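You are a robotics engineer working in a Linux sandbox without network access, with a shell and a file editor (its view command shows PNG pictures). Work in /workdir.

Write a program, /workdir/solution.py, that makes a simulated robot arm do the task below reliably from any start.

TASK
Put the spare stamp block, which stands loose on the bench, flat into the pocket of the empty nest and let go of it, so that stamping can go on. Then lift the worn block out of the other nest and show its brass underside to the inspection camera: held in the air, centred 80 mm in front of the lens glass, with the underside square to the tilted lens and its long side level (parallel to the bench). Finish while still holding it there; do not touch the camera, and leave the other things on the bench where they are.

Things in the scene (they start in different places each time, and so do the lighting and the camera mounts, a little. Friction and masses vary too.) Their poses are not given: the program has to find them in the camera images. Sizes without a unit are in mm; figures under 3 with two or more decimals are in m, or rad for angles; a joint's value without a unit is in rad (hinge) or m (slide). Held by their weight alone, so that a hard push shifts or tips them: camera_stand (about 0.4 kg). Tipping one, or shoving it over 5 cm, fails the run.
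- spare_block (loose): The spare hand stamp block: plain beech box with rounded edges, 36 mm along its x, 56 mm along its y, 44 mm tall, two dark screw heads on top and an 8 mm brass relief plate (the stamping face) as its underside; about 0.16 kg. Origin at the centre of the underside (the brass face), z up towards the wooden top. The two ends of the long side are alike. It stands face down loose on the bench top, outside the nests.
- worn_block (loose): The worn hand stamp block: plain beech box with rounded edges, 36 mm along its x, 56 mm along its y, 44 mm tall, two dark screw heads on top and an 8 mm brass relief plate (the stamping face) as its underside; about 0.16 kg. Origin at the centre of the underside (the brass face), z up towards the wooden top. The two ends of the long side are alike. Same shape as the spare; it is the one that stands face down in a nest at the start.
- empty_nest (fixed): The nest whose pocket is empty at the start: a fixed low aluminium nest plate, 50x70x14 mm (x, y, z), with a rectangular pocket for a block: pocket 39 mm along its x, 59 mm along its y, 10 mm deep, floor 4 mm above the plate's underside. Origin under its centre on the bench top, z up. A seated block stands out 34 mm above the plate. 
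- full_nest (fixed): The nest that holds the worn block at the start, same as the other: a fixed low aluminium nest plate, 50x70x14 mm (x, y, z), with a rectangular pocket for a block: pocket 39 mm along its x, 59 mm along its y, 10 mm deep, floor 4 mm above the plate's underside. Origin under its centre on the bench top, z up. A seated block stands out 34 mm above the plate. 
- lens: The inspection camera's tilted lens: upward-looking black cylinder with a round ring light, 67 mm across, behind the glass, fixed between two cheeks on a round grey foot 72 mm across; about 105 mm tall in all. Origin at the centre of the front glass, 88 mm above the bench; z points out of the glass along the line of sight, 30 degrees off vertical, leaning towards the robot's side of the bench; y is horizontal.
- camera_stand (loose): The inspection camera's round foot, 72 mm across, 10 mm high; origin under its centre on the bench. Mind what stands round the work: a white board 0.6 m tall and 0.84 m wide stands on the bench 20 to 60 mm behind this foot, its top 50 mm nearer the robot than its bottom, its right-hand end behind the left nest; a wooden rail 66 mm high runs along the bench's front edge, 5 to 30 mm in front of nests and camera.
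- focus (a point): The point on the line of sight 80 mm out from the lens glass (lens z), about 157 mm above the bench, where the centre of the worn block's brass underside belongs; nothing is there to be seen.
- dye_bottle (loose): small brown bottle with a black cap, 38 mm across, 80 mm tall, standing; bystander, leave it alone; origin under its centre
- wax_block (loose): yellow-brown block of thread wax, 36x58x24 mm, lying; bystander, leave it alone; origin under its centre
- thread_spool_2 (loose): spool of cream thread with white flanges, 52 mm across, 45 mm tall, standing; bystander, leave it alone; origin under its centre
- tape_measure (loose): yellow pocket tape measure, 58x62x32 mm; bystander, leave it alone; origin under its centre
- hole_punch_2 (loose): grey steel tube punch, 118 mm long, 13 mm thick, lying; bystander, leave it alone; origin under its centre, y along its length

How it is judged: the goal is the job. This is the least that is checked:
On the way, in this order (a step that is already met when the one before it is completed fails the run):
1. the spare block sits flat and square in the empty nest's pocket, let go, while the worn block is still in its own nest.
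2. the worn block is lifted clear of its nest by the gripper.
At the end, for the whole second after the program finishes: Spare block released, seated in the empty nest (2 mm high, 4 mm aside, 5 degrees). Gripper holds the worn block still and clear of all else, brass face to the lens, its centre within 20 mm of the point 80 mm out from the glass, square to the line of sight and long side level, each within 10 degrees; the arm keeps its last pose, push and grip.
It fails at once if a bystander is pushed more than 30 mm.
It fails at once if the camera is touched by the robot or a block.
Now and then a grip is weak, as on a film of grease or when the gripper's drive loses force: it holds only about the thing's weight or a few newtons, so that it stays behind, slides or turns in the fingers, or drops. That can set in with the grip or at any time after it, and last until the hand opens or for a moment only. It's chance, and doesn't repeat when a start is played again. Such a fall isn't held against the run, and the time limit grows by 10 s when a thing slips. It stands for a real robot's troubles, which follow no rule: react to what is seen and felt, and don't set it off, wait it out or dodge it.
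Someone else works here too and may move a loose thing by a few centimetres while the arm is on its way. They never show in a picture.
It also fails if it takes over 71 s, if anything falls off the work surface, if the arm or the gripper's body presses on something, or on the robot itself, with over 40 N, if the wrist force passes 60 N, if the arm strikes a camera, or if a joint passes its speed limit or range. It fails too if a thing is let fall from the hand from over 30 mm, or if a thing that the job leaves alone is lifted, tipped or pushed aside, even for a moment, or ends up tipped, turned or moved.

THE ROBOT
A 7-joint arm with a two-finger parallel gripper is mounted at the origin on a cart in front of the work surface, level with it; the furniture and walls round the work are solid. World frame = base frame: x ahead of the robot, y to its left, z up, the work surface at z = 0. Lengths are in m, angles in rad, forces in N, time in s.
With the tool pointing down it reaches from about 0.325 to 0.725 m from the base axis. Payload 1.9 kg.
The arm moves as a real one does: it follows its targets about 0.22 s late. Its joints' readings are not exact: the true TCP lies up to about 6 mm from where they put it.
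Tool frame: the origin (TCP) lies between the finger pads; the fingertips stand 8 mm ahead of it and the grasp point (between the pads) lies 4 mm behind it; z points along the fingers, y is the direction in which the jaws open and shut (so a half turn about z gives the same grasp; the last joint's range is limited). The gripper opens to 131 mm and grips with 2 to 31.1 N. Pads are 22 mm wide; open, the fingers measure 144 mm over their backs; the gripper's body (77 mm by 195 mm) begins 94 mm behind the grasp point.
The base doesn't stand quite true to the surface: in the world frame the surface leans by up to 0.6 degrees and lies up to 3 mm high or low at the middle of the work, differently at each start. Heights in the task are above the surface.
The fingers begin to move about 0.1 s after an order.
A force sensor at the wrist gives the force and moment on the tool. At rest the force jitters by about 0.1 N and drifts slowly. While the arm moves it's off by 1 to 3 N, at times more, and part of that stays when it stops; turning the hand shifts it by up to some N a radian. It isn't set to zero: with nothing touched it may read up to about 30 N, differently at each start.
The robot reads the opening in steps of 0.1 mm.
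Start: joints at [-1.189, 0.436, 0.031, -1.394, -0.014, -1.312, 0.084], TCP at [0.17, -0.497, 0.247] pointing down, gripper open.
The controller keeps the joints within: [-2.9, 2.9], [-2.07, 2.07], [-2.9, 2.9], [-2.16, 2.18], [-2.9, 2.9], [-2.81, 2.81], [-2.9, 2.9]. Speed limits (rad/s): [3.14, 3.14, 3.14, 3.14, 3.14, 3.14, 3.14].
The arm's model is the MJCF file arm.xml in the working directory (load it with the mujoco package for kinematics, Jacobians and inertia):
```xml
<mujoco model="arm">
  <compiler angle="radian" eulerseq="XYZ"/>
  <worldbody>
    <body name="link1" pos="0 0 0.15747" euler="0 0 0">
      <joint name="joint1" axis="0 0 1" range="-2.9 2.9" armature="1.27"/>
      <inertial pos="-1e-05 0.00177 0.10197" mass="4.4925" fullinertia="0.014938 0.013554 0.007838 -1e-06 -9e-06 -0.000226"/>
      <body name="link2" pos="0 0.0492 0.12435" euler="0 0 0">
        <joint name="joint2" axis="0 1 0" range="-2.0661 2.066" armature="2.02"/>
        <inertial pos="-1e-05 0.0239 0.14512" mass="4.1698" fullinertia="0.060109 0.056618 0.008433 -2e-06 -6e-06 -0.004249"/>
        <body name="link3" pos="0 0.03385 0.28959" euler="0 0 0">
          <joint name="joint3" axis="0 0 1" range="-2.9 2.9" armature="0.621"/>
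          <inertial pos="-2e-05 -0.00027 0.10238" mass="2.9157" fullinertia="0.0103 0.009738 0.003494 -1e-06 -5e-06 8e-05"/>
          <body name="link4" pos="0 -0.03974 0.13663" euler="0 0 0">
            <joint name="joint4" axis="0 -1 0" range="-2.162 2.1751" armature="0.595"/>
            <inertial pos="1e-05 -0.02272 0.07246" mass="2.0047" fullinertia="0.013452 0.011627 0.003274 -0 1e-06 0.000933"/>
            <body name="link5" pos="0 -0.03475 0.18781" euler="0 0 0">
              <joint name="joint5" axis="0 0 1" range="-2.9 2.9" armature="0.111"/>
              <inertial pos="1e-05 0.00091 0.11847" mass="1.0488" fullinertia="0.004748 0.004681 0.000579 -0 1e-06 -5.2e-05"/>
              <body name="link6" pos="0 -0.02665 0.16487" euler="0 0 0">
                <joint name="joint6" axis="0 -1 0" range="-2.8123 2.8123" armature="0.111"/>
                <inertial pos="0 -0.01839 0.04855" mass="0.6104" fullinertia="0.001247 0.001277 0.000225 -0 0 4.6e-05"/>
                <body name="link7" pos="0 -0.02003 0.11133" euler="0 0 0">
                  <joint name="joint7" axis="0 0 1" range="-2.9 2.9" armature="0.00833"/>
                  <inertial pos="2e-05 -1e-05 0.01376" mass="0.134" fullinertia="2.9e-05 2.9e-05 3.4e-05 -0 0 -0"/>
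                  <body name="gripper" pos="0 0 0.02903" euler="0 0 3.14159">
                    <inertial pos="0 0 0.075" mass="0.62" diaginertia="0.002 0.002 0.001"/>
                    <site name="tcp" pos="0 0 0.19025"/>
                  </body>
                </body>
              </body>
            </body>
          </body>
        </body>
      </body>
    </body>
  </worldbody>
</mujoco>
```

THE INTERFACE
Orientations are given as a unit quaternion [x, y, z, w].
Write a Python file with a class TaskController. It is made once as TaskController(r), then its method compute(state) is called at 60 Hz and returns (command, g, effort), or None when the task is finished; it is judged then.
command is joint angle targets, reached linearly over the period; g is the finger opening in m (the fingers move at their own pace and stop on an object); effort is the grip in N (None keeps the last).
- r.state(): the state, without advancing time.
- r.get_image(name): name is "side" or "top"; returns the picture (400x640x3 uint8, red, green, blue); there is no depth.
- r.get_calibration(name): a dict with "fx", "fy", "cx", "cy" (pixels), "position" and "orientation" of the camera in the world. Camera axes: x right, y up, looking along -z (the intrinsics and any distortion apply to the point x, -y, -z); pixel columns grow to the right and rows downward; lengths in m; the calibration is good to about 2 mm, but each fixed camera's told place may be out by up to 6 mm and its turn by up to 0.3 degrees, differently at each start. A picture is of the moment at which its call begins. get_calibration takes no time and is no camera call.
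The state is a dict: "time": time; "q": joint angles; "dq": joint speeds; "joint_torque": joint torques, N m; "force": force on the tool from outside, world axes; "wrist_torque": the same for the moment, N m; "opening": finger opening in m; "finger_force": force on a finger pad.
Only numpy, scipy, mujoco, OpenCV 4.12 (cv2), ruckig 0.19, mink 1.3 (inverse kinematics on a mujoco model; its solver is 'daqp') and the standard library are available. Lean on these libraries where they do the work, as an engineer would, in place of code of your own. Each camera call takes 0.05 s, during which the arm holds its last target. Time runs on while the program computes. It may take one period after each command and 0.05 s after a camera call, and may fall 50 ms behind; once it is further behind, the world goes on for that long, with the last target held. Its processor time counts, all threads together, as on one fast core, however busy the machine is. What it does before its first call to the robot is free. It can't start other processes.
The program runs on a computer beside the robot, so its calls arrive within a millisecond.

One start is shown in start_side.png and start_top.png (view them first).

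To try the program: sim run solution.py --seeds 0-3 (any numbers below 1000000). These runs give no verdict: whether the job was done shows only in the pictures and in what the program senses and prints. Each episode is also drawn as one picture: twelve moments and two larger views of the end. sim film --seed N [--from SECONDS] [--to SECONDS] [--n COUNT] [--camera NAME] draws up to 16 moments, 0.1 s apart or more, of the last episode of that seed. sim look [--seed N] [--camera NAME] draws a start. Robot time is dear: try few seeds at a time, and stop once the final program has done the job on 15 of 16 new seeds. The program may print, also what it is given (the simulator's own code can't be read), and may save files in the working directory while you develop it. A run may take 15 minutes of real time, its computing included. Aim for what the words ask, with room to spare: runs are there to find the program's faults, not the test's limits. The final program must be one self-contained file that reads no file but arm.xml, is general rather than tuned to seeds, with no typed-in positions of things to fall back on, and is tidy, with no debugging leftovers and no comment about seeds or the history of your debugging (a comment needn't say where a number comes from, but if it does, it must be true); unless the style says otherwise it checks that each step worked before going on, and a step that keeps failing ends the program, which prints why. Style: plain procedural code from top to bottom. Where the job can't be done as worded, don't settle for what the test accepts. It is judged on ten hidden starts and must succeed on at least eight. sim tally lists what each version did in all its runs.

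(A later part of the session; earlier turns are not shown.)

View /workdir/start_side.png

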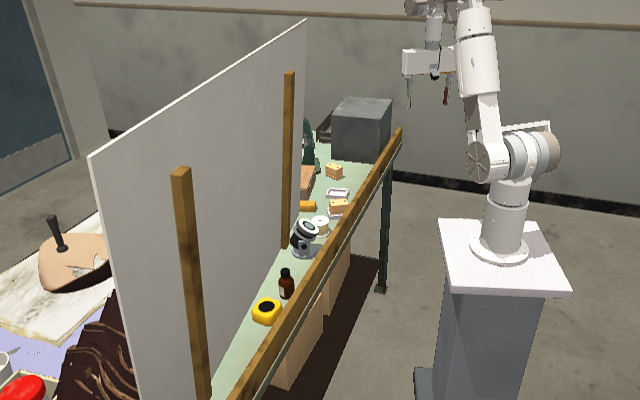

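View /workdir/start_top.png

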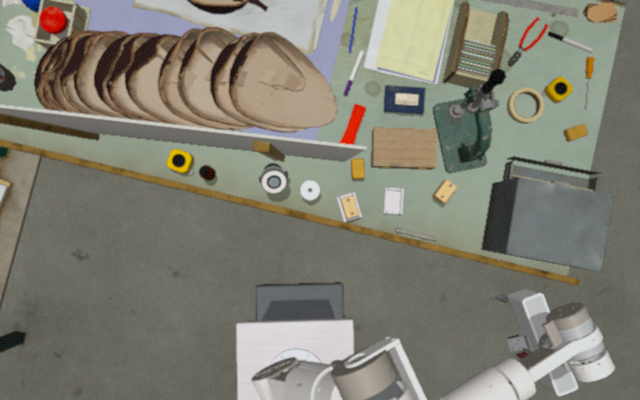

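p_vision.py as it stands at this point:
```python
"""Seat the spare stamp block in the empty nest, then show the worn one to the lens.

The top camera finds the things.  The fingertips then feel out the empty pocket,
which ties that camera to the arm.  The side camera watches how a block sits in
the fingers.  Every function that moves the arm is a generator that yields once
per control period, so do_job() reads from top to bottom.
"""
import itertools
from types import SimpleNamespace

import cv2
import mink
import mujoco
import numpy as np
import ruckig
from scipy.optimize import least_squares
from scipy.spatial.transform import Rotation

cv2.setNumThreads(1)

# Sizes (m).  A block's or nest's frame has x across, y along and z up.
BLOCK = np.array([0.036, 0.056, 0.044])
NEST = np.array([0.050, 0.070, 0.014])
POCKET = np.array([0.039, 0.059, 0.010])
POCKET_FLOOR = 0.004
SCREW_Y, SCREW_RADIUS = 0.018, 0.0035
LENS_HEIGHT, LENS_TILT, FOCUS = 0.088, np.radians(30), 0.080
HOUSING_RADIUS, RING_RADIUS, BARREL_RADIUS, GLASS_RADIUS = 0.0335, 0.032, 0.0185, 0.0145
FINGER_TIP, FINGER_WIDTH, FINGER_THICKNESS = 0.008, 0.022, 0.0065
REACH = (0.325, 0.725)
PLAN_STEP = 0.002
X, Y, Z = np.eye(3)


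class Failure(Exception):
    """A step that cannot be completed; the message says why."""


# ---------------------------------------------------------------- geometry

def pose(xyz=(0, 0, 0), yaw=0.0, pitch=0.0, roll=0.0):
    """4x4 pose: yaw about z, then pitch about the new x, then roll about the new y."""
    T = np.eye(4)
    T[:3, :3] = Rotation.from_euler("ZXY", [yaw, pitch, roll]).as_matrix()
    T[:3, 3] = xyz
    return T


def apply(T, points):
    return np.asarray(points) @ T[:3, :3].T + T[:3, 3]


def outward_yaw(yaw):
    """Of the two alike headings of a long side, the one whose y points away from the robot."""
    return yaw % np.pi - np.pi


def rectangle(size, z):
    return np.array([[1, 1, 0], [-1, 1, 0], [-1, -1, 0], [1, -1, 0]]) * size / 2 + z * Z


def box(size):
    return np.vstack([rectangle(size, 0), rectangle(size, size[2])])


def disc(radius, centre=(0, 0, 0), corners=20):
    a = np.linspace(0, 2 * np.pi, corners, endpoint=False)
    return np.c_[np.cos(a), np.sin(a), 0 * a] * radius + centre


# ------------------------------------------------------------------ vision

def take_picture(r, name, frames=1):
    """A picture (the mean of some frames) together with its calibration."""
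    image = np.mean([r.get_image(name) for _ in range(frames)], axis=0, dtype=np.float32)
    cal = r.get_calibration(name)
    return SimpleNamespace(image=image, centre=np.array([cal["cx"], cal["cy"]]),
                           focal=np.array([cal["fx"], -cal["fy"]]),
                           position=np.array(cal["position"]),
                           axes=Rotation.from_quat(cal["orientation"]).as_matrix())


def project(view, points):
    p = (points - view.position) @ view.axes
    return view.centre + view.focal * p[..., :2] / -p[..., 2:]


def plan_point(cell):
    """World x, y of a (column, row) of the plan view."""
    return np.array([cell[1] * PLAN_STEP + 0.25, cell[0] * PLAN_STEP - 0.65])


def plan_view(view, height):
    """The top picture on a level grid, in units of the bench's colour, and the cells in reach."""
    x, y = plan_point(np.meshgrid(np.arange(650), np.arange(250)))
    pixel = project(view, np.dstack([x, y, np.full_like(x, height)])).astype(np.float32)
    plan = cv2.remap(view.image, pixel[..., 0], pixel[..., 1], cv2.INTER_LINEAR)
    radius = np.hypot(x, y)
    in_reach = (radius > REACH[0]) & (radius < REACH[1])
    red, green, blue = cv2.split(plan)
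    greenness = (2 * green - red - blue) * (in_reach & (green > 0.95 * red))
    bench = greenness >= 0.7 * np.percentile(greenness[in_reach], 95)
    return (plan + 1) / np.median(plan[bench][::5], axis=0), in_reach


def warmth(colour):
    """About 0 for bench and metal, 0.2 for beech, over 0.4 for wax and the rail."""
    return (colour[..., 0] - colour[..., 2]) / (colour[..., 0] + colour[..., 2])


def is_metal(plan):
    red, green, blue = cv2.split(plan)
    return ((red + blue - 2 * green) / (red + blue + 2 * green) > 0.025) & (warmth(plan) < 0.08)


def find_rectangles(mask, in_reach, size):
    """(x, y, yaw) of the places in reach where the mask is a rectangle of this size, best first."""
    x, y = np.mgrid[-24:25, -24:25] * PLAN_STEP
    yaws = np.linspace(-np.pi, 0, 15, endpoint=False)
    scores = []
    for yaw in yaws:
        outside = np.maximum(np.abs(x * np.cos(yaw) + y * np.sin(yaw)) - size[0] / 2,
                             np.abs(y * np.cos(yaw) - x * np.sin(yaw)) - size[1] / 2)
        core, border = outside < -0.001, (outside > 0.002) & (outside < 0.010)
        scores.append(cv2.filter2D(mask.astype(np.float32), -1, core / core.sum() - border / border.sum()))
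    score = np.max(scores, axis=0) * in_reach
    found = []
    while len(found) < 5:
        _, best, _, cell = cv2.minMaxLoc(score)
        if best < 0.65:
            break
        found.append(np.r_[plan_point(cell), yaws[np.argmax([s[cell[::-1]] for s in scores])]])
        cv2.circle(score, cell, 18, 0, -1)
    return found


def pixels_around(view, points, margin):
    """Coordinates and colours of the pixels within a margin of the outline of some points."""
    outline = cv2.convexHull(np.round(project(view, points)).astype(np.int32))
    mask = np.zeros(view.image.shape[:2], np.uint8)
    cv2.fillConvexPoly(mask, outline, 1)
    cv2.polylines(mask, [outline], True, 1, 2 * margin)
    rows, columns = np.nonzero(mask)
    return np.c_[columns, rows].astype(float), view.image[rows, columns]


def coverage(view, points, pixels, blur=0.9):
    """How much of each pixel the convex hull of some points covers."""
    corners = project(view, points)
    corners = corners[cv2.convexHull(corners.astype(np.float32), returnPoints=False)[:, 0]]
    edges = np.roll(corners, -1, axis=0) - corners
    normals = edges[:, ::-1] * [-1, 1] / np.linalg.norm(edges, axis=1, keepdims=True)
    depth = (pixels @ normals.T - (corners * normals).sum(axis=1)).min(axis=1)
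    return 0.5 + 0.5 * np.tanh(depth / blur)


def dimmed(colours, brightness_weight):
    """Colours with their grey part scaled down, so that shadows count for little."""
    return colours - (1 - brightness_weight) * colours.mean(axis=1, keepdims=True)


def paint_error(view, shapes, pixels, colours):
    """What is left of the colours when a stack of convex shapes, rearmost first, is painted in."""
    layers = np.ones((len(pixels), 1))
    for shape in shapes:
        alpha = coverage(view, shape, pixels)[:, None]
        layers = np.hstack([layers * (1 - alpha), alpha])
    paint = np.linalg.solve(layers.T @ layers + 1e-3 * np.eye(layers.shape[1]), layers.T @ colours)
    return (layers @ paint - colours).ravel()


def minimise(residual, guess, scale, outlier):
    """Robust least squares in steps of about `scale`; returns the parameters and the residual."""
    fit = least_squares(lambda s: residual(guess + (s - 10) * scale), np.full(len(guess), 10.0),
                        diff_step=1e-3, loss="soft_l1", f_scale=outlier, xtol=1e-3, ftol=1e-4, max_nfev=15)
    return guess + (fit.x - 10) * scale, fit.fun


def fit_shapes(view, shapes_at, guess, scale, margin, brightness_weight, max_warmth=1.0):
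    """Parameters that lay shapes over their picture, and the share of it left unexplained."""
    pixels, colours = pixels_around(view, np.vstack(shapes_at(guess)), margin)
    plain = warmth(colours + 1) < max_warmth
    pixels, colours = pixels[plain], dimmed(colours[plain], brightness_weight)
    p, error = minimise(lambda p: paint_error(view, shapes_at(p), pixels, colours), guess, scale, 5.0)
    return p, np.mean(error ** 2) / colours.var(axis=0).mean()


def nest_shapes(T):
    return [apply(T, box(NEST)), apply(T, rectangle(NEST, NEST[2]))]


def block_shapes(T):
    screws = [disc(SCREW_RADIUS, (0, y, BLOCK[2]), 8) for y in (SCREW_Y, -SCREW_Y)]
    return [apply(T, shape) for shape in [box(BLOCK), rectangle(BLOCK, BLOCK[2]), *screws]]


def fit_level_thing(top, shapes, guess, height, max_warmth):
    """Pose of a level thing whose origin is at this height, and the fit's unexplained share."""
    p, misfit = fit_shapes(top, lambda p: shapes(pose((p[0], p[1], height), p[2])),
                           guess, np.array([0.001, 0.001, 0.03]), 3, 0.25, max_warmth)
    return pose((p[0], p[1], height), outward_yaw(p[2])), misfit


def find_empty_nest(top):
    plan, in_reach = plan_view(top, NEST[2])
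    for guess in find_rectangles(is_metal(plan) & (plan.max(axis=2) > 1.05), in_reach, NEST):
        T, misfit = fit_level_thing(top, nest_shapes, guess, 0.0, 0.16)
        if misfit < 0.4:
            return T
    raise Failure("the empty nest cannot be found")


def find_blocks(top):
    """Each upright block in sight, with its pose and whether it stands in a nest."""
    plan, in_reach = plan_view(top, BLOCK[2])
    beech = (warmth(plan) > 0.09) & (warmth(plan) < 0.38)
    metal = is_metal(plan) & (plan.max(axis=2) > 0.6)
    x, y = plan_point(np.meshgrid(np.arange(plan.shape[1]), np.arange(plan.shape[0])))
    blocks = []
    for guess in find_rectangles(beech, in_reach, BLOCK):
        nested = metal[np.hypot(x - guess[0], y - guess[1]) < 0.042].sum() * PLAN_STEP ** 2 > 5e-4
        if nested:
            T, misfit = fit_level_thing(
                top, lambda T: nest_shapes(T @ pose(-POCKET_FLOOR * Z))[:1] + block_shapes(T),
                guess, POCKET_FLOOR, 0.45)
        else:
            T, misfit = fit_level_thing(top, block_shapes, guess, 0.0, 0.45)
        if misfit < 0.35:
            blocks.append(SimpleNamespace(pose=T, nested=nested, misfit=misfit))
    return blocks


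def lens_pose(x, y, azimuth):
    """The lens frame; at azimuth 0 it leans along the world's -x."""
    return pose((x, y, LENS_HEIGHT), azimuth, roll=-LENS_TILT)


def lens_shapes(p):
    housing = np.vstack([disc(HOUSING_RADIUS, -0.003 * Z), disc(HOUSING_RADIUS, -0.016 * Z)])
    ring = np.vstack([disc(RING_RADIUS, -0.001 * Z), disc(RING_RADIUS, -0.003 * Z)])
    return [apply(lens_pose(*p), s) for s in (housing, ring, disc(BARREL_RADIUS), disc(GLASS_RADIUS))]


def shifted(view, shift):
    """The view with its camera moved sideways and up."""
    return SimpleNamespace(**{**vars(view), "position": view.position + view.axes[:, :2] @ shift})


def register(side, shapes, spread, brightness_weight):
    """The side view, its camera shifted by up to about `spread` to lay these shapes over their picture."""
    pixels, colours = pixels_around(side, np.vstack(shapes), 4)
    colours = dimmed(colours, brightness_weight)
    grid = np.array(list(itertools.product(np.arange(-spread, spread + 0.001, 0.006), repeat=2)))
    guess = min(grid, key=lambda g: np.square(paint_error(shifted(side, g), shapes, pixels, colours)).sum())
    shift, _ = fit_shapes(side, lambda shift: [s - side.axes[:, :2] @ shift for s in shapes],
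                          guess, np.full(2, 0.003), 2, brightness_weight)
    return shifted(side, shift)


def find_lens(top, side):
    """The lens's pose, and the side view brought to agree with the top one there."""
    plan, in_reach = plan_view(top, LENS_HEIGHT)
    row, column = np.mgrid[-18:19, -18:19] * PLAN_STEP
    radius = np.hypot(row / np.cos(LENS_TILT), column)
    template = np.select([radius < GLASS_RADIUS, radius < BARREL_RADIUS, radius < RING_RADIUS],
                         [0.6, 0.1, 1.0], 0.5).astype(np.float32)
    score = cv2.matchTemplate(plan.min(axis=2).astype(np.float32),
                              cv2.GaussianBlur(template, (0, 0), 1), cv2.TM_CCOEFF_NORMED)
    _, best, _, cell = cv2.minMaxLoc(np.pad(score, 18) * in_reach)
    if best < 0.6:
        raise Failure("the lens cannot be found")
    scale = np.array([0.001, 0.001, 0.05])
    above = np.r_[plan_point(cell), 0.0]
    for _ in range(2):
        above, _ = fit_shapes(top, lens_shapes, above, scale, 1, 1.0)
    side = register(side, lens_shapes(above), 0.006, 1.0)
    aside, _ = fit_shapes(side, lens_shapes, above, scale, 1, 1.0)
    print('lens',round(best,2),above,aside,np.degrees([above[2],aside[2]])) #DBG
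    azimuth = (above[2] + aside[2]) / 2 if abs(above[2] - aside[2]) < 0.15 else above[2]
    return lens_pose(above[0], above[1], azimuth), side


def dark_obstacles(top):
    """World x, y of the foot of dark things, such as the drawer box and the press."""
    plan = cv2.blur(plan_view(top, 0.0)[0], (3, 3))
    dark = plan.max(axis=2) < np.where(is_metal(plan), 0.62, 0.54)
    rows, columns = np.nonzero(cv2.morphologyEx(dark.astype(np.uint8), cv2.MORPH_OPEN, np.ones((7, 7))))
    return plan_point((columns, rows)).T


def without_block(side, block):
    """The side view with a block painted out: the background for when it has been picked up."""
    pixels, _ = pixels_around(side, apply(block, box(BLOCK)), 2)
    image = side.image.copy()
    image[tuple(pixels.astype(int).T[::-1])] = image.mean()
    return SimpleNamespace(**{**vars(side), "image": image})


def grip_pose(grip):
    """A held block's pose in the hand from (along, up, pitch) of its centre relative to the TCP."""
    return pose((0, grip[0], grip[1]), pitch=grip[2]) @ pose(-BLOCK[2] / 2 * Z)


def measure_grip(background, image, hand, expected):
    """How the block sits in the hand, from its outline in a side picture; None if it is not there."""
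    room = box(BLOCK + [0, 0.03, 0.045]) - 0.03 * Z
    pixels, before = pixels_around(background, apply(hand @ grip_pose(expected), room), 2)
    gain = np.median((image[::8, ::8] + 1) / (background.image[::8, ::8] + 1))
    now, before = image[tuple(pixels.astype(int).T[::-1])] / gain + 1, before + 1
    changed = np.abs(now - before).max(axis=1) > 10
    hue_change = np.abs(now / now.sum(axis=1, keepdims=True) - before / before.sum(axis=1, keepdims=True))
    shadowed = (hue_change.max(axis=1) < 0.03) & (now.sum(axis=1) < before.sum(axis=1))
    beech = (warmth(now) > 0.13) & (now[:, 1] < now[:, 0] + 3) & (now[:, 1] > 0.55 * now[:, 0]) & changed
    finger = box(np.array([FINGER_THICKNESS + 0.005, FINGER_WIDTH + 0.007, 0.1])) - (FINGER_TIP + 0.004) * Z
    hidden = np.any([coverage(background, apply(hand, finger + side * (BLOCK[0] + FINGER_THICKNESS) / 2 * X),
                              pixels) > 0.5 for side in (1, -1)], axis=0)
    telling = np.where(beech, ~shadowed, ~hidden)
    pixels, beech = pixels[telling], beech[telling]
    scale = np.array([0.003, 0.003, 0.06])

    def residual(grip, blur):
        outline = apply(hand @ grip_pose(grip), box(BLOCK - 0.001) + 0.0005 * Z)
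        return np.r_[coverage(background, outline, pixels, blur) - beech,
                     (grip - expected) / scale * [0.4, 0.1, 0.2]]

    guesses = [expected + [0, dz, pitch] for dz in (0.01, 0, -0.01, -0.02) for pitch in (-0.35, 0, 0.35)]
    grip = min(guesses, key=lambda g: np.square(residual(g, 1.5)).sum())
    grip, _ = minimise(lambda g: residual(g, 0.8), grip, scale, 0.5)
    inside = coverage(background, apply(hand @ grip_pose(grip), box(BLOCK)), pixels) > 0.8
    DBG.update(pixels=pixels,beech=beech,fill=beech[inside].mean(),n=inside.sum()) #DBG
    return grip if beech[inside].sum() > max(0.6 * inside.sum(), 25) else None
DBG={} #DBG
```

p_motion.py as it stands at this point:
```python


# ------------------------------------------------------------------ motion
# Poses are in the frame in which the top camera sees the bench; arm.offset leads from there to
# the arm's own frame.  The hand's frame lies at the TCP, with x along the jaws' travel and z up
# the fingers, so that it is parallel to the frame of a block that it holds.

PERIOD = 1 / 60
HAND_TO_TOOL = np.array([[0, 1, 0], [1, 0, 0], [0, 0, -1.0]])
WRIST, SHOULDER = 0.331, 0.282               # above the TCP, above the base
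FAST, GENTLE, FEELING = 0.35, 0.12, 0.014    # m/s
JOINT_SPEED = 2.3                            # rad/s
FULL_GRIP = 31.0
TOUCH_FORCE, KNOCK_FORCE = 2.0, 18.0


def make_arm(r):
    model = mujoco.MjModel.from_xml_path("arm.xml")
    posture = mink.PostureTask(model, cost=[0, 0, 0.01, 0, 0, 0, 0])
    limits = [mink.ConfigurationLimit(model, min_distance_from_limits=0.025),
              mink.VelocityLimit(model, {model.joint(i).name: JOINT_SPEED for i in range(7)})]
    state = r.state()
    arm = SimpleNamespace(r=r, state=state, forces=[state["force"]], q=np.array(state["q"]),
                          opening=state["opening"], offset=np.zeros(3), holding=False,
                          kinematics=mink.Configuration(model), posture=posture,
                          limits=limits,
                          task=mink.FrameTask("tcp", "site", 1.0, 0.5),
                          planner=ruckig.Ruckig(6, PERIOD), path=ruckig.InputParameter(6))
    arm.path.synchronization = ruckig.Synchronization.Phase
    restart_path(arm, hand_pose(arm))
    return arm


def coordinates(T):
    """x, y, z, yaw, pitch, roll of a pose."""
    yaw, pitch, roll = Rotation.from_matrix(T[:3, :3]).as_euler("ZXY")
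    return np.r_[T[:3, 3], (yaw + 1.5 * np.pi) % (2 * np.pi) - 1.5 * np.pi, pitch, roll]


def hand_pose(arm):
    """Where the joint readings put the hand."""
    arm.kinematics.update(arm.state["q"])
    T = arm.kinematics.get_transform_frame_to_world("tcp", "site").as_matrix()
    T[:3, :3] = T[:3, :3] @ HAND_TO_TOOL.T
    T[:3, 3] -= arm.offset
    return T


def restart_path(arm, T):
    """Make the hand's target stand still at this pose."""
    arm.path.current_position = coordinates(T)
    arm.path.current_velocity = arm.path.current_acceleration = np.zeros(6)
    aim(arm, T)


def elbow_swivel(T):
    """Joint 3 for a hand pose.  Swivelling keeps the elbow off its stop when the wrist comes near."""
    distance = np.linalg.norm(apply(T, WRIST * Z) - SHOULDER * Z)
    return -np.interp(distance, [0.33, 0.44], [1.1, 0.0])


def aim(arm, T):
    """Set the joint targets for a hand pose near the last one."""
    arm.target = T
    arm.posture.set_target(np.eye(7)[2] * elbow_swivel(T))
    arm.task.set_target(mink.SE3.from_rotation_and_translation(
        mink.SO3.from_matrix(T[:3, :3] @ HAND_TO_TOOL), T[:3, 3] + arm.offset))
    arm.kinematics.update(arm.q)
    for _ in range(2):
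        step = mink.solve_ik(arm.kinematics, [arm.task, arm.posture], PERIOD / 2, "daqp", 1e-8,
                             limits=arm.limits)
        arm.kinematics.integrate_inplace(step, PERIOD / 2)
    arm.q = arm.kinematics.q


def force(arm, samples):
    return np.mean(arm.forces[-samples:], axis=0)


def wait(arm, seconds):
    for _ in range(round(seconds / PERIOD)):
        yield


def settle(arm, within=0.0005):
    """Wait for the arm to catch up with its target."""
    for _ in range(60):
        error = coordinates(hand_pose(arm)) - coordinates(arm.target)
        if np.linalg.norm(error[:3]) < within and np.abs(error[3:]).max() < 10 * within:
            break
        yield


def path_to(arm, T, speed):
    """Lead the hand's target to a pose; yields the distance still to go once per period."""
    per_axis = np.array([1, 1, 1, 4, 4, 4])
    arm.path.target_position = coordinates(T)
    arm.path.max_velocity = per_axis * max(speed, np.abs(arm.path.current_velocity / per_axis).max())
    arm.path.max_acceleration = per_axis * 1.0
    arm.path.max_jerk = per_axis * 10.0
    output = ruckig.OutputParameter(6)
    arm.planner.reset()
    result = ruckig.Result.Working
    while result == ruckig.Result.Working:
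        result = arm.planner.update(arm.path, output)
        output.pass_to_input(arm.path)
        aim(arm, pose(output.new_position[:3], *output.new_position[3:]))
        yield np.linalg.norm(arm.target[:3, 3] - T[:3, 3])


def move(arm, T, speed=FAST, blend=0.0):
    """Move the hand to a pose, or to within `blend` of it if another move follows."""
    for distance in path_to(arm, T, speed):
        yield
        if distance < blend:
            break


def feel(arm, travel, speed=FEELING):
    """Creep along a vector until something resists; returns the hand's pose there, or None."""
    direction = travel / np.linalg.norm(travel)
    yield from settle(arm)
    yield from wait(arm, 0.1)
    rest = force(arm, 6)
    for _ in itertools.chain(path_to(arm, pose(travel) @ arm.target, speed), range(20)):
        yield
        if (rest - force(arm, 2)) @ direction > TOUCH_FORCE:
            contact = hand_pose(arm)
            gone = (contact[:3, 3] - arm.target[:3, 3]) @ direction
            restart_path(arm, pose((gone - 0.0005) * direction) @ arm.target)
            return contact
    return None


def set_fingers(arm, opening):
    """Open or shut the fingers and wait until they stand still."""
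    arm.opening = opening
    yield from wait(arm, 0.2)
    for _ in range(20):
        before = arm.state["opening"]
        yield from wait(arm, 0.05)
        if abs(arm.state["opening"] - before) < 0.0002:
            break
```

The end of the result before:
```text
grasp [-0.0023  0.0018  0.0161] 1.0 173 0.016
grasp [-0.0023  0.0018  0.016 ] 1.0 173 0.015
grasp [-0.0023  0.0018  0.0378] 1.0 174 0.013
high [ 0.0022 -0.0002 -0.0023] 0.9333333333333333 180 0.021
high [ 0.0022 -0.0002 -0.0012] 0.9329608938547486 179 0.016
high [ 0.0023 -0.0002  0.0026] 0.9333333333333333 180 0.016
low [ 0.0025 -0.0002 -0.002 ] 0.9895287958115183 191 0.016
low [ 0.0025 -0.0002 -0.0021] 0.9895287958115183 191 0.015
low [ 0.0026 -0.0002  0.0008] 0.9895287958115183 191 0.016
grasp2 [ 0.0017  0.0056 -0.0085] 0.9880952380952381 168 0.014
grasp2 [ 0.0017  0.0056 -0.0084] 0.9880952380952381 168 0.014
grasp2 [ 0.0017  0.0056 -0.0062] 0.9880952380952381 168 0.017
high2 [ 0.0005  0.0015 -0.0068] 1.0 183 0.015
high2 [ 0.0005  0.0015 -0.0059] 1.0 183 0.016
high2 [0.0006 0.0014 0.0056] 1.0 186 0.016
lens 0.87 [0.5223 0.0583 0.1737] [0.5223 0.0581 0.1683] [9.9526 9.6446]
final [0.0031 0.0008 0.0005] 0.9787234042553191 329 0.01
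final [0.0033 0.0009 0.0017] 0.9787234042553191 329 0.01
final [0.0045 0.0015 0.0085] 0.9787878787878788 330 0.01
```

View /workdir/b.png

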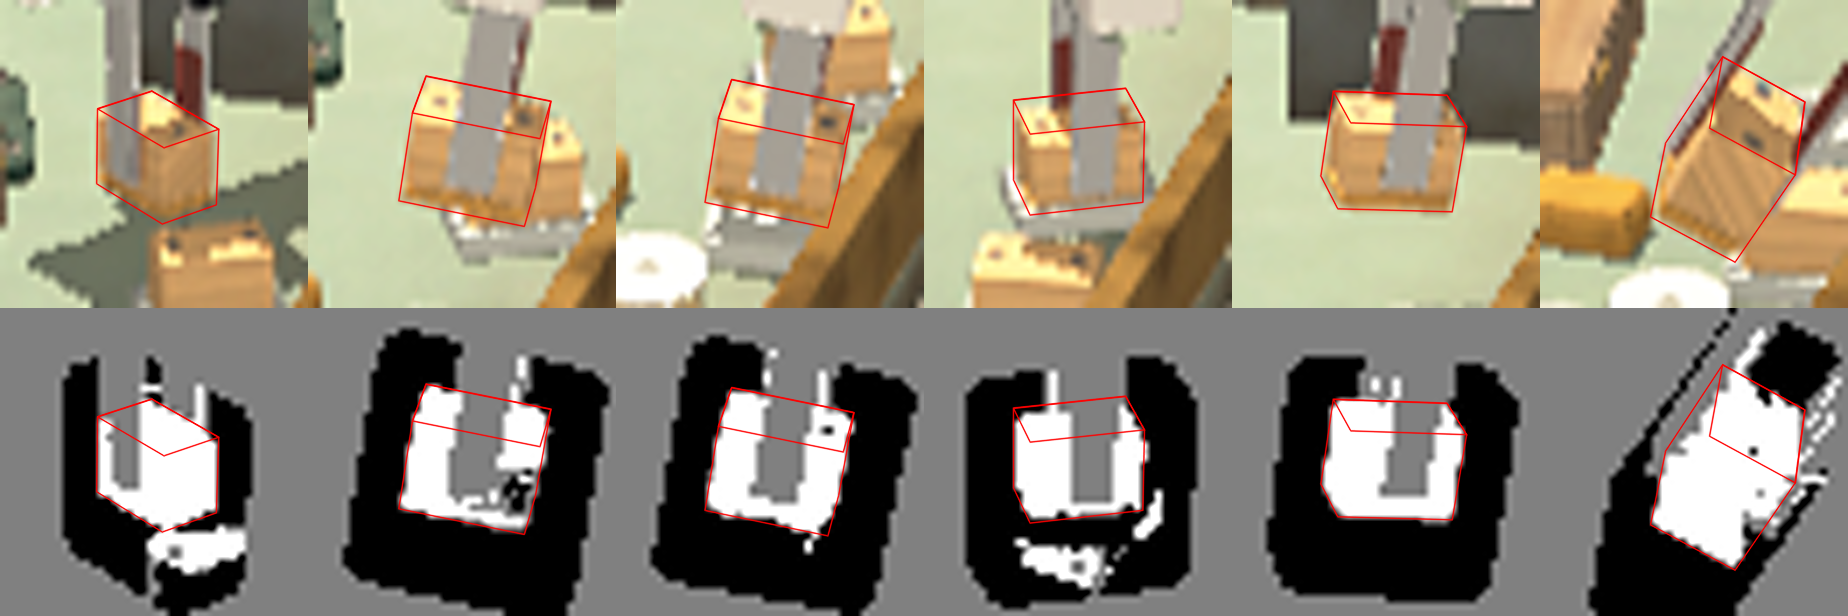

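```bash
cd /workdir; python - <<'E'
s=open('p_vision.py').read()
s=s.replace('''class Failure(Exception):
    """A step that cannot be completed; the message says why."""
''','''class Trouble(Exception):
    """A step went wrong; it may be worth another try."""
''').replace("raise Failure","raise Trouble")
s=s.replace("def find_lens(top, side):","def find_lens(top, side, near=None):")
s=s.replace("    row, column = np.mgrid[-18:19",'''    if near is not None:
        in_reach &= distance_from(near) < 0.1
    row, column = np.mgrid[-18:19''')
s=s.replace('''def plan_view(view, height):''','''def distance_from(point):
    """Level distance of each cell of the plan view from a point."""
    return np.hypot(PLAN_X - point[0], PLAN_Y - point[1])


def plan_view(view, height):''')
s=s.replace('''    x, y = plan_point(np.meshgrid(np.arange(650), np.arange(250)))
    pixel = project(view, np.dstack([x, y, np.full_like(x, height)])).astype(np.float32)''','''    pixel = project(view, np.dstack([PLAN_X, PLAN_Y, np.full_like(PLAN_X, height)])).astype(np.float32)''')
s=s.replace("    radius = np.hypot(x, y)\n","    radius = distance_from((0, 0))\n")
s=s.replace('''    return np.array([cell[1] * PLAN_STEP + 0.25, cell[0] * PLAN_STEP - 0.65])''','''    return np.array([PLAN_X[cell[1], cell[0]], PLAN_Y[cell[1], cell[0]]])''')
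s=s.replace("PLAN_STEP = 0.002\n","PLAN_STEP = 0.002\nPLAN_X, PLAN_Y = np.mgrid[0.25:0.75:PLAN_STEP, -0.65:0.65:PLAN_STEP]    # the ground ahead of the robot\n")
s=s.replace("    x, y = plan_point(np.meshgrid(np.arange(plan.shape[1]), np.arange(plan.shape[0])))\n","")
s=s.replace("metal[np.hypot(x - guess[0], y - guess[1]) < 0.042]","metal[distance_from(guess) < 0.042]")
s=s.replace("def measure_grip(background, image, hand, expected):","def measure_block(background, image, frame, expected, hand, opening):")
s=s.replace('''    """How the block sits in the hand, from its outline in a side picture; None if it is not there."""''','''    """A block's (along, up, pitch) in a frame, from its outline in a side picture, or None."""''')
s=s.replace("hand @ grip_pose","frame @ grip_pose").replace("side * (BLOCK[0] + FINGER_THICKNESS)","side * (opening + FINGER_THICKNESS)")
s=s.replace("    DBG.update(pixels=pixels,beech=beech,fill=beech[inside].mean(),n=inside.sum()) #DBG","    DBG.append(dict(bg=background,image=image,frame=frame,expected=expected,hand=hand,opening=opening,grip=grip,pixels=pixels,beech=beech)); print('  meas',(grip-expected)*[1e3,1e3,57.3],'%.2f'%beech[inside].mean(),inside.sum()) #DBG").replace("DBG={} #DBG","DBG=[] #DBG")
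s=s.replace('''def dark_obstacles''','''def lens_unmoved(before, image, lens):
    """Whether the lens's face looks in this side picture as it did in the earlier view."""
    pixels, colours = pixels_around(before, apply(lens, disc(RING_RADIUS)), 1)
    print('  lens corr',np.corrcoef(colours.sum(axis=1), colours_at(image, pixels).sum(axis=1))[0, 1]) #DBG
    return np.corrcoef(colours.sum(axis=1), colours_at(image, pixels).sum(axis=1))[0, 1] > 0.75


def dark_obstacles''')
s=s.replace('''def coverage(''','''def colours_at(image, pixels):
    return image[pixels[:, 1], pixels[:, 0]]


def coverage(''')
s=s.replace("np.c_[columns, rows].astype(float), view","np.c_[columns, rows], view").replace("image[tuple(pixels.astype(int).T[::-1])] = image.mean()","image[pixels[:, 1], pixels[:, 0]] = image.mean()").replace("image[tuple(pixels.astype(int).T[::-1])] / gain","colours_at(image, pixels) / gain")
s=s.replace('''def shifted(view, shift):
    """The view with its camera moved sideways and up."""
    return SimpleNamespace(**{**vars(view), "position": view.position + view.axes[:, :2] @ shift})''','''def altered(view, **changes):
    return SimpleNamespace(**{**vars(view), **changes})


def shifted(view, shift):
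    """The view with its camera moved sideways and up."""
    return altered(view, position=view.position + view.axes[:, :2] @ shift)''').replace('''SimpleNamespace(**{**vars(side), "image": image})''',"altered(side, image=image)")
open('p_vision.py','w').write(s)

s=open('p_motion.py').read()
s=s.replace("FAST, GENTLE, FEELING = 0.35, 0.12, 0.014    # m/s","FAST, GENTLE, FEELING = 0.35, 0.15, 0.016    # m/s")
s=s.replace("FULL_GRIP = 31.0\nTOUCH_FORCE, KNOCK_FORCE = 2.0, 18.0","FULL_GRIP, KNOCK_FORCE = 31.0, 15.0          # N")
s=s.replace('''def wait(arm, seconds):
    for _ in range(round(seconds / PERIOD)):
        yield
''','''def tick(arm):
    """Let one period pass, watching for a knock or a lost block."""
    yield
    arm.trail.append(hand_pose(arm))
    if np.linalg.norm(force(arm, 2) - np.median(arm.forces[-60:], axis=0)) > KNOCK_FORCE:
        if arm.state["time"] > arm.knocked_at + 1.0:
            arm.knocked_at = arm.state["time"]
            restart_path(arm, arm.trail[0])
            raise Trouble("the hand knocked against something")
    if arm.grip is not None and arm.state["opening"] < BLOCK[0] - 0.004:
        arm.grip = None
        raise Trouble("the block slipped out of the fingers")


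def wait(arm, seconds):
    for _ in range(round(seconds / PERIOD)):
        yield from tick(arm)
''')
s=s.replace("            break\n        yield\n","            break\n        yield from tick(arm)\n").replace("speed):\n        yield\n","speed):\n        yield from tick(arm)\n").replace("range(20)):\n        yield\n","range(20)):\n        yield from tick(arm)\n")
s=s.replace("holding=False,","grip=None,\n                          trail=collections.deque(maxlen=5), knocked_at=-np.inf,")
s=s.replace("> TOUCH_FORCE:","> 0.8 + 90 * speed:")
s=s.replace('''    """Creep along a vector until something resists; returns the hand's pose there, or None."""''','''    """Creep along a vector until something resists; returns the hand's pose there, or None.

    The force that counts as a touch grows with the speed, as the sensor's error does.
    """''')
s=s.replace("    yield from settle(arm)\n    yield from wait(arm, 0.1)\n    rest","    yield from settle(arm, 0.001)\n    yield from wait(arm, 0.1)\n    rest")
s=s.replace("def settle(arm, within=0.0005):","def settle(arm, within):")
open('p_motion.py','w').write(s)
s=open('p_vision.py').read().replace("import itertools","import collections\nimport itertools"); open('p_vision.py','w').write(s)
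E
cat > p_job.py <<'E'


# ---------------------------------------------------------------- the steps

TRIES = 4
CARRY_HEIGHT = 0.11                 # of the TCP: a held block clears a standing one
LEAN = np.radians(8)                # towards the robot: tips a block's near end down, keeps the wrist off the board
GRIP_HEIGHT = 0.023                 # of the TCP above a block's underside
GOOD_GRIP = np.array([0, BLOCK[2] / 2 - GRIP_HEIGHT, 0])
GRIP_NOISE = np.array([0.007, 0.0055, np.radians(5)])       # what the side camera cannot tell apart
GRIP_USABLE = np.array([0.014, 0.016, np.radians(15)])
OPEN = BLOCK[0] + 0.024


def within(frame, T):
    """Position of a pose in another frame."""
    return (np.linalg.inv(frame) @ T)[:3, 3]


def hand_for(arm, block):
    """The hand pose that puts the held block at this pose."""
    return block @ np.linalg.inv(grip_pose(arm.grip))


def side_image(arm):
    return take_picture(arm.r, "side").image


def survey(arm):
    """Find everything while the arm is still out of the way."""
    top, side = take_picture(arm.r, "top", 3), take_picture(arm.r, "side")
    blocks = find_blocks(top)
    DBG.append(dict(top=top,side=side)) #DBG
    spare = next((b.pose for b in blocks if not b.nested), None)
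    worn = next((b.pose for b in blocks if b.nested), None)
    if spare is None or worn is None:
        raise Trouble(f"the {'spare' if spare is None else 'worn'} block cannot be found")
    side = register(side, block_shapes(spare)[:2], 0.024, 0.25)
    return SimpleNamespace(nest=find_empty_nest(top), spare=spare, worn=worn, side=side,
                           lens=find_lens(top, side)[0], obstacles=dark_obstacles(top),
                           background=None, free_spot=None)


def feel_out_pocket(arm, nest):
    """Touch the pocket's floor and two walls with the shut fingers; that gives arm.offset."""
    arm.opening = 0.0
    yield from move(arm, nest @ pose(CARRY_HEIGHT * Z, pitch=LEAN), blend=0.04)
    for x in (0.0, 0.012, -0.012):
        yield from move(arm, nest @ pose((x, 0, NEST[2] + FINGER_TIP + 0.011)))
        floor = yield from feel(arm, -0.034 * Z)
        if floor is None:
            raise Trouble("the fingers found no floor in the empty nest")
        z = within(nest, floor)[2]
        yield from move(arm, nest @ pose((x, 0, z + 0.003)), GENTLE)
        side_wall = yield from feel(arm, 0.028 * nest[:3, 0])
        if side_wall is not None:
            x = within(nest, side_wall)[0] - (POCKET[0] - arm.state["opening"]) / 2 + FINGER_THICKNESS
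            yield from move(arm, nest @ pose((x, 0, z + 0.003)), GENTLE)
            end_wall = yield from feel(arm, 0.036 * nest[:3, 1])
            if end_wall is not None:
                y = within(nest, end_wall)[1] - (POCKET[1] - FINGER_WIDTH) / 2
                arm.offset = nest[:3, :3] @ [x, y, z - POCKET_FLOOR - FINGER_TIP]
                print('%.1f offset'%arm.state['time'],arm.offset*1e3) #DBG
                restart_path(arm, pose(-arm.offset - 0.001 * nest[:3, 1]) @ arm.target)
                return
        yield from move(arm, pose(0.025 * Z) @ arm.target, GENTLE)
    raise Trouble("the fingers did not find the empty nest's pocket")


def rise(arm):
    """Go straight up to carrying height, leaning back once clear of the things on the bench."""
    x, y, z, yaw = coordinates(arm.target)[:4]
    if z < 0.06:
        yield from move(arm, pose((0.065 - z) * Z) @ arm.target, blend=0.012)
    if z < CARRY_HEIGHT - 0.005:
        yield from move(arm, pose((x, y, CARRY_HEIGHT), yaw, LEAN), blend=0.012)


def look_for_block(arm, scene, near, other):
    """Draw the hand back from `near` and find the block that is not the one at `other`."""
    yield from rise(arm)
    arm.opening = OPEN
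    for aside in (0.0, 0.15):
        y = near[1, 3] + aside * np.sign(scene.nest[1, 3] - 0.05 - near[1, 3])
        yield from move(arm, pose((scene.nest[0, 3] - 0.125, np.clip(y, -0.42, -0.15), 0.125), -np.pi / 2))
        yield from settle(arm, 0.01)
        top = take_picture(arm.r, "top", 2)
        blocks = find_blocks(top)
        DBG.append(dict(top=top)); print('%.1f look'%arm.state['time'],[(coordinates(b.pose)[:4]*[1e3,1e3,1e3,57.3],bool(b.nested),round(b.misfit,2)) for b in blocks]) #DBG
        wanted = [b for b in blocks if np.linalg.norm(within(other, b.pose)) > 0.025]
        if wanted:
            block = min(wanted, key=lambda b: np.linalg.norm(within(near, b.pose)))
            scene.background = without_block(altered(scene.side, image=side_image(arm)), block.pose)
            return block, blocks
    raise Trouble("no upright block can be seen where one should be")


def check_grip(arm, scene):
    """Look at the held block and update arm.grip if it has shifted; returns what was seen."""
    yield from settle(arm, 0.002)
    hand = hand_pose(arm)
    print('%.1f'%arm.state['time'],'F %.1f'%arm.state['finger_force'],end='') #DBG
    seen = measure_block(scene.background, side_image(arm), hand, arm.grip, hand, BLOCK[0])
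    if seen is None:
        raise Trouble("the block cannot be seen in the fingers")
    if np.any(np.abs(seen - arm.grip) > GRIP_NOISE):
        arm.grip = seen
    if arm.state["finger_force"] < FULL_GRIP / 2:
        raise Trouble("the fingers have lost their force")
    if np.any(np.abs(arm.grip - GOOD_GRIP) > GRIP_USABLE):
        raise Trouble("the block sits badly in the fingers")
    return seen


def lower_and_release(arm, spot):
    """From above a spot, lower the held block until it rests there and let go."""
    hang = -apply(grip_pose(arm.grip), box(BLOCK))[:, 2].min()
    height = min(hang + 0.022, within(spot, arm.target)[2])
    yield from move(arm, spot @ pose(height * Z))
    yield from feel(arm, -(height - GRIP_HEIGHT + 0.004) * Z, 0.025)
    yield from release(arm)


def release(arm):
    arm.grip = None
    yield from set_fingers(arm, OPEN)


def stand_off(scene, block):
    """How far to shift a grasp along the jaws so that the gripper's body clears tall things."""
    x, y = ((scene.obstacles - block[:2, 3]) @ block[:2, :2]).T
    in_line = x[(x > BLOCK[0]) & (np.abs(y) < BODY[1] / 2 + 0.008)]
    return np.clip(BODY[0] / 2 + 0.015 - in_line.min(initial=1.0), 0.0, 0.04)


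def pick_up(arm, scene, block, maybe_perched):
    """Grasp a block across its width, lift it a little and see that it came along."""
    shift = stand_off(scene, block.pose)
    spot = block.pose @ pose(-shift * X)
    hover = BLOCK[2] + FINGER_TIP + 0.008 + maybe_perched * NEST[2]
    arm.opening = OPEN + 2 * shift
    print('shift %.3f'%shift) #DBG
    yield from move(arm, spot @ pose(CARRY_HEIGHT * Z, pitch=LEAN * block.nested), blend=0.015)
    yield from move(arm, spot @ pose(hover * Z))
    if not block.nested:
        yield from settle(arm, 0.002)
        seen = measure_block(scene.background, side_image(arm), block.pose @ pose(GRIP_HEIGHT * Z),
                             GOOD_GRIP, hand_pose(arm), arm.state["opening"])
        if not maybe_perched and (seen is None or np.abs(seen - GOOD_GRIP)[:2].max() > 0.008):
            raise Trouble("the block has been moved")
    if (yield from feel(arm, (GRIP_HEIGHT - hover) * Z, 0.03)) is not None:
        raise Trouble("a finger came down on something")
    while arm.opening > OPEN:
        arm.opening -= 0.1 * PERIOD
        yield from tick(arm)
    yield from set_fingers(arm, 0.0)
    if abs(arm.state["opening"] - BLOCK[0]) > 0.002:
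        width = arm.state["opening"]
        yield from set_fingers(arm, OPEN + 2 * shift)
        raise Trouble(f"the fingers closed to {1000 * width:.0f} mm, which is not the block's width")
    arm.grip = GOOD_GRIP
    if scene.free_spot is None:
        scene.free_spot = spot
    yield from move(arm, spot @ pose((GRIP_HEIGHT + 0.035) * Z), GENTLE)
    try:
        yield from check_grip(arm, scene)
        if arm.grip[1] < GOOD_GRIP[1] - GRIP_NOISE[1]:
            raise Trouble("the block slid in the fingers as it was lifted")
    except Trouble:
        if arm.grip is not None:
            yield from lower_and_release(arm, spot)
        raise


def seat(arm, scene):
    """Dip the held block's near end into the pocket, draw it to the wall, level it, set it down."""
    nest = scene.nest

    def hand_at(y, z, pitch):
        return hand_for(arm, nest @ pose((0, y, z), pitch=pitch) @ pose(BLOCK[1] / 2 * Y))

    def near_edge(hand):
        return within(nest, hand @ grip_pose(arm.grip) @ pose(-BLOCK[1] / 2 * Y))

    y = -POCKET[1] / 2 + 0.007
    yield from rise(arm)
    yield from move(arm, hand_at(y, CARRY_HEIGHT - GRIP_HEIGHT - 0.004, LEAN))
    yield from check_grip(arm, scene)
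    yield from move(arm, hand_at(y, NEST[2] + 0.010, LEAN))
    contact = yield from feel(arm, -0.026 * Z)
    print('%.1f dip'%arm.state['time'],contact is not None and near_edge(contact)*1e3) #DBG
    if contact is None or near_edge(contact)[2] > NEST[2] - 0.003:
        raise Trouble("the block's end did not go into the pocket")
    z = near_edge(contact)[2] + 0.002
    yield from move(arm, hand_at(y, z, LEAN), GENTLE)
    contact = yield from feel(arm, -0.018 * nest[:3, 1])
    print('%.1f wall'%arm.state['time'],contact is not None and near_edge(contact)*1e3) #DBG
    if contact is None:
        raise Trouble("the block did not meet the pocket's end wall")
    overhang = (NEST[2] - z) * np.tan(LEAN)
    y = near_edge(contact)[1] - overhang + (POCKET[1] - BLOCK[1]) / 2
    yield from move(arm, hand_at(y + overhang / 2, z, LEAN), GENTLE)
    yield from move(arm, hand_at(y, z, 0.0), 0.045)
    contact = yield from feel(arm, -0.013 * Z, 0.01)
    print('%.1f floor'%arm.state['time'],contact is not None and near_edge(contact)*1e3) #DBG
    if contact is None or near_edge(contact)[2] > z - 0.001:
        raise Trouble("the block did not come down on the pocket's floor")
    yield from release(arm)


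def is_seated(block, nest):
    x, y, _, yaw = coordinates(np.linalg.inv(nest) @ block.pose)[:4]
    print('seated? %.1f %.1f %.1f'%(x*1e3,y*1e3,np.degrees(yaw))) #DBG
    return np.hypot(x, y) < 0.0035 and abs(np.sin(yaw)) < np.sin(np.radians(4.5))


def show(arm, scene):
    """Bring the held block's underside to the focus and see that it stays there."""
    yield from rise(arm)
    ready = pose(arm.path.target_position[:3], *arm.path.target_position[3:])
    for _ in range(TRIES):
        yield from move(arm, ready)
        top, side = take_picture(arm.r, "top"), altered(scene.side, image=side_image(arm))
        lens, side = find_lens(top, side, scene.lens[:2, 3])
        scene.background.position = side.position
        # Of the two alike half turns, take the one that keeps the last joint off its stop.
        focus = lens @ pose(FOCUS * Z, np.pi * (coordinates(lens)[3] > -0.1))
        for _ in range(TRIES):
            grip = arm.grip
            yield from move(arm, hand_for(arm, focus), 0.2)
            first = yield from check_grip(arm, scene)
            if arm.grip is grip:
                break
        else:
            raise Trouble("the block keeps shifting in the fingers")
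        yield from settle(arm, 0.0005)
        yield from wait(arm, 0.2)
        second = yield from check_grip(arm, scene)
        if arm.grip is not grip or np.any(np.abs(second - first) > GRIP_NOISE / 2):
            raise Trouble("the block is creeping in the fingers")
        error = within(focus, hand_pose(arm) @ grip_pose(arm.grip))
        print('%.1f final err'%arm.state['time'],error*1e3,arm.state['q']) #DBG
        if np.linalg.norm(error) > 0.005:
            raise Trouble("the arm cannot reach the focus")
        if lens_unmoved(side, side_image(arm), lens):
            return
    raise Trouble("the inspection camera keeps being moved")


def recover(arm, scene, trouble):
    """After trouble, get the hand empty; returns about where the block now is, if it was carried."""
    print(f"{arm.state['time']:.1f} s: {trouble}")
    try:
        if arm.grip is not None:
            yield from rise(arm)
            yield from move(arm, scene.free_spot @ pose(CARRY_HEIGHT * Z), 0.25)
            yield from settle(arm, 0.002)
            hand = hand_pose(arm)
            seen = measure_block(altered(scene.background, position=scene.side.position),
                                 side_image(arm), hand, arm.grip, hand, BLOCK[0])
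            arm.grip = arm.grip if seen is None else seen
            yield from lower_and_release(arm, scene.free_spot)
    except Trouble as more_trouble:
        if arm.grip is not None:
            raise
        print(f"{arm.state['time']:.1f} s: {more_trouble}")
    return arm.target


def do_job(arm):
    scene = survey(arm)
    yield from feel_out_pocket(arm, scene.nest)

    near = scene.spare
    for attempt in range(TRIES):
        try:
            spare, _ = yield from look_for_block(arm, scene, near, scene.worn)
            yield from pick_up(arm, scene, spare, attempt > 0 and spare.nested)
            yield from seat(arm, scene)
            worn, blocks = yield from look_for_block(arm, scene, scene.worn, scene.nest)
            if any(is_seated(block, scene.nest) for block in blocks):
                break
            raise Trouble("the spare block does not sit square in the nest")
        except Trouble as trouble:
            near = yield from recover(arm, scene, trouble)
    else:
        raise Trouble(f"the spare block was not seated in {TRIES} tries")

    for attempt in range(TRIES):
        try:
            if attempt > 0:
                worn, _ = yield from look_for_block(arm, scene, near, scene.nest)
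            yield from pick_up(arm, scene, worn, attempt > 0 and worn.nested)
            yield from show(arm, scene)
            break
        except Trouble as trouble:
            near = yield from recover(arm, scene, trouble)
    else:
        raise Trouble(f"the worn block was not shown in {TRIES} tries")
    print("Done: the spare block is seated and the worn block is held at the focus.")


class TaskController:
    def __init__(self, r):
        self.arm = make_arm(r)
        self.job = do_job(self.arm)
        self.log=[]; np.set_printoptions(precision=2,suppress=True,linewidth=200) #DBG

    def compute(self, state):
        self.arm.state = state
        self.arm.forces.append(state["force"])
        self.log.append(dict(state,T=self.arm.target,held=self.arm.grip is not None)) #DBG
        try:
            next(self.job)
            return self.arm.q, self.arm.opening, FULL_GRIP
        except Trouble as trouble:
            print(f"Giving up: {trouble}.")
        except StopIteration:
            pass
        import pickle,time; nm='log/r%d.pkl'%(time.time()*1000); pickle.dump((DBG,self.log),open(nm,'wb')); print(nm,'min grip',min([l['finger_force'] for l in self.log if l['held']]+[99])) #DBG
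        return None
E
sed -i 's/^REACH = /BODY = np.array([0.195, 0.077])     # of the gripper, along and across the jaws\nREACH = /' p_vision.py
cat > build.sh <<'E'
cat p_vision.py p_motion.py p_job.py > dev.py; grep -v '#DBG' dev.py > solution.py
E
sh build.sh; sim run dev.py --seeds 2,8,11 || sim run dev.py --seeds 10-11
```

```text
seed 2: stopped at 71.00 s: out of time (71.0 s, 1.33 s of it while the program computed)
  peaks (forces smoothed over 0.04 s; joint_speed as a share of its limit): {'wrist_N': 7.5, 'joint_speed': 0.56}; upsets: ['spare_block was moved 19 mm at 1.7 s']
  printed:
    lens 0.81 [ 0.53  0.08 -0.15] [ 0.53  0.08 -0.12] [-8.36 -6.79]
    8.3 offset [-8.39  0.52 -4.87]
    10.0 look [(array([ 456.68, -165.35,    4.  , -107.34]), True, np.float64(0.15)), (array([ 495.94, -427.24,    0.  ,  -51.19]), False, np.float64(0.08))]
    shift 0.027
      meas [-0.02  2.03 -0.89] 1.00 227
    15.3 F 30.9  meas [-1.12  1.16  0.5 ] 1.00 172
    17.3 F 30.9  meas [0.27 2.73 0.61] 1.00 184
    19.7 dip [  0.   -22.53   7.52]
    21.3 wall [  0.05 -31.31  10.34]
    23.3 floor [  0.15 -29.84   5.87]
    25.3 look [(array([ 456.68, -165.35,    4.  , -107.32]), True, np.float64(0.15)), (array([ 461.86, -274.69,    4.  , -109.32]), True, np.float64(0.08))]
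    seated? -101.6 -41.1 1.9
    seated? -0.1 -0.1 -0.1
    shift 0.000
    29.8 F 30.9  meas [-2.2   3.43 -2.86] 1.00 186
    lens 0.82 [ 0.53  0.08 -0.12] [ 0.53  0.08 -0.12] [-6.71 -6.85]
    33.3 F 30.9  meas [23.17 12.62  7.04] 0.99 347
    33.3 s: the block sits badly in the fingers
      meas [-26.38  -8.96  -5.71] 1.00 178
    40.4 look [(array([ 461.84, -274.68,    4.  , -109.32]), True, np.float64(0.08)), (array([ 477.84, -407.27,    0.  ,  -51.23]), False, np.float64(0.07))]
    shift 0.000
      meas [-0.05  0.81 -3.6 ] 1.00 218
    45.1 F 30.9  meas [-0.61  1.35  1.64] 1.00 174
    lens 0.82 [ 0.53  0.08 -0.12] [ 0.53  0.08 -0.12] [-6.84 -6.91]
    49.0 F 30.9  meas [19.77  7.26  6.4 ] 0.99 341
    49.0 s: the block sits badly in the fingers
      meas [-21.86  -6.24  -5.18] 1.00 180
    56.0 look [(array([ 461.84, -274.68,    4.  , -109.32]), True, np.float64(0.08)), (array([ 479.18, -406.23,    0.  ,  -52.06]), False, np.float64(0.08))]
    shift 0.001
      meas [-1.57  0.66 -4.16] 1.00 216
    60.8 F 30.9  meas [-1.52  1.06  2.21] 1.00 177
    lens 0.82 [ 0.53  0.08 -0.15] [ 0.53  0.08 -0.12] [-8.32 -6.77]
    64.6 F 30.9  meas [22.27  8.74  6.56] 0.99 345
    64.6 s: the block sits badly in the fingers
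      meas [-24.05  -7.64  -4.47] 1.00 178
seed 8: ran (33.98 s, 1.07 s of it while the program computed)
  peaks (forces smoothed over 0.04 s; joint_speed as a share of its limit): {'wrist_N': 6.83, 'joint_speed': 0.46}; upsets: ['spare_block was moved 16 mm at 1.6 s']
  printed:
    lens 0.84 [0.53 0.1  0.32] [0.53 0.1  0.31] [18.4  17.89]
    8.3 offset [-2.35  4.94 -2.86]
    9.9 look [(array([ 454.23, -395.44,    0.  , -125.17]), False, np.float64(0.24)), (array([ 451.86, -151.85,    4.  ,  -79.61]), True, np.float64(0.2))]
    shift 0.000
      meas [-0.48  0.93 -0.49] 1.00 224
    14.8 F 31.0  meas [-0.19  1.78  0.47] 1.00 184
    16.3 F 31.0  meas [0.66 0.74 0.22] 1.00 175
    18.8 dip [  0.27 -22.36   5.65]
    20.6 wall [  0.17 -32.89   8.58]
    22.5 floor [  0.06 -31.72   4.31]
    24.5 look [(array([ 465.63, -288.05,    4.  ,  -97.49]), True, np.float64(0.15)), (array([ 451.85, -151.82,    4.  ,  -79.41]), True, np.float64(0.3))]
    seated? 0.7 -2.4 -1.2
    shift 0.000
    29.1 F 31.0  meas [-0.9  -1.39  0.75] 0.99 197
    lens 0.84 [0.53 0.1  0.33] [0.53 0.1  0.31] [18.87 17.89]
    32.2 F 31.0  meas [-1.02  0.82  0.09] 0.99 338
    32.5 F 31.0  meas [-1.64  1.35  1.15] 0.99 343
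    32.5 final err [0.06 0.14 0.08] [ 0.76  0.37 -0.68 -1.97  0.75 -0.45  0.8 ]
      lens corr 0.9597929355874664
    Done: the spare block is seated and the worn block is held at the focus.
    log/r1799220604043.pkl min grip 30.957874059677124
seed 11: ran (34.68 s, 0.93 s of it while the program computed)
  peaks (forces smoothed over 0.04 s; joint_speed as a share of its limit): {'wrist_N': 8.78, 'joint_speed': 0.43}
  printed:
    lens 0.81 [ 0.52  0.07 -0.33] [ 0.52  0.07 -0.31] [-18.88 -17.66]
    8.6 offset [ 3.39  2.4  -4.97]
    10.6 look [(array([ 463.02, -277.29,    4.  ,  -92.99]), True, np.float64(0.09)), (array([ 430.48, -433.55,    0.  ,  -89.76]), False, np.float64(0.07))]
    shift 0.008
      meas [-0.49  1.38 -0.12] 1.00 170
    15.4 F 31.0  meas [-0.91  1.4   1.62] 1.00 135
    17.4 F 31.0  meas [-1.18  2.93  0.01] 0.96 202
    19.9 dip [ -0.01 -22.62   6.41]
    21.2 wall [ -0.18 -30.76   9.  ]
    23.2 floor [ -0.02 -29.46   4.15]
    25.2 look [(array([ 441.13, -169.88,    4.  , -111.02]), True, np.float64(0.14)), (array([ 463.02, -277.3 ,    4.  ,  -92.95]), True, np.float64(0.09))]
    seated? -0.7 -0.2 -0.4
    shift 0.000
    29.8 F 30.9  meas [-2.54  1.21  0.32] 1.00 178
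    lens 0.81 [ 0.52  0.07 -0.33] [ 0.52  0.07 -0.31] [-18.72 -17.6 ]
    32.9 F 30.9  meas [-0.52  0.86  2.35] 0.99 365
    33.2 F 30.9  meas [-1.62 -0.06  2.95] 0.99 360
    33.2 final err [ 0.11 -0.11  0.12] [ 0.98  0.36 -0.55 -2.09 -0.48 -0.4  -0.35]
      lens corr 0.9992903274154126
    Done: the spare block is seated and the worn block is held at the focus.
    log/r1799220595380.pkl min grip 30.859832167625427
seed 2 drawn, picture: /workdir/pics/film_17_2.png
seed 8 drawn, picture: /workdir/pics/film_17_8.png
seed 11 drawn, picture: /workdir/pics/film_17_11.png
3 run
```

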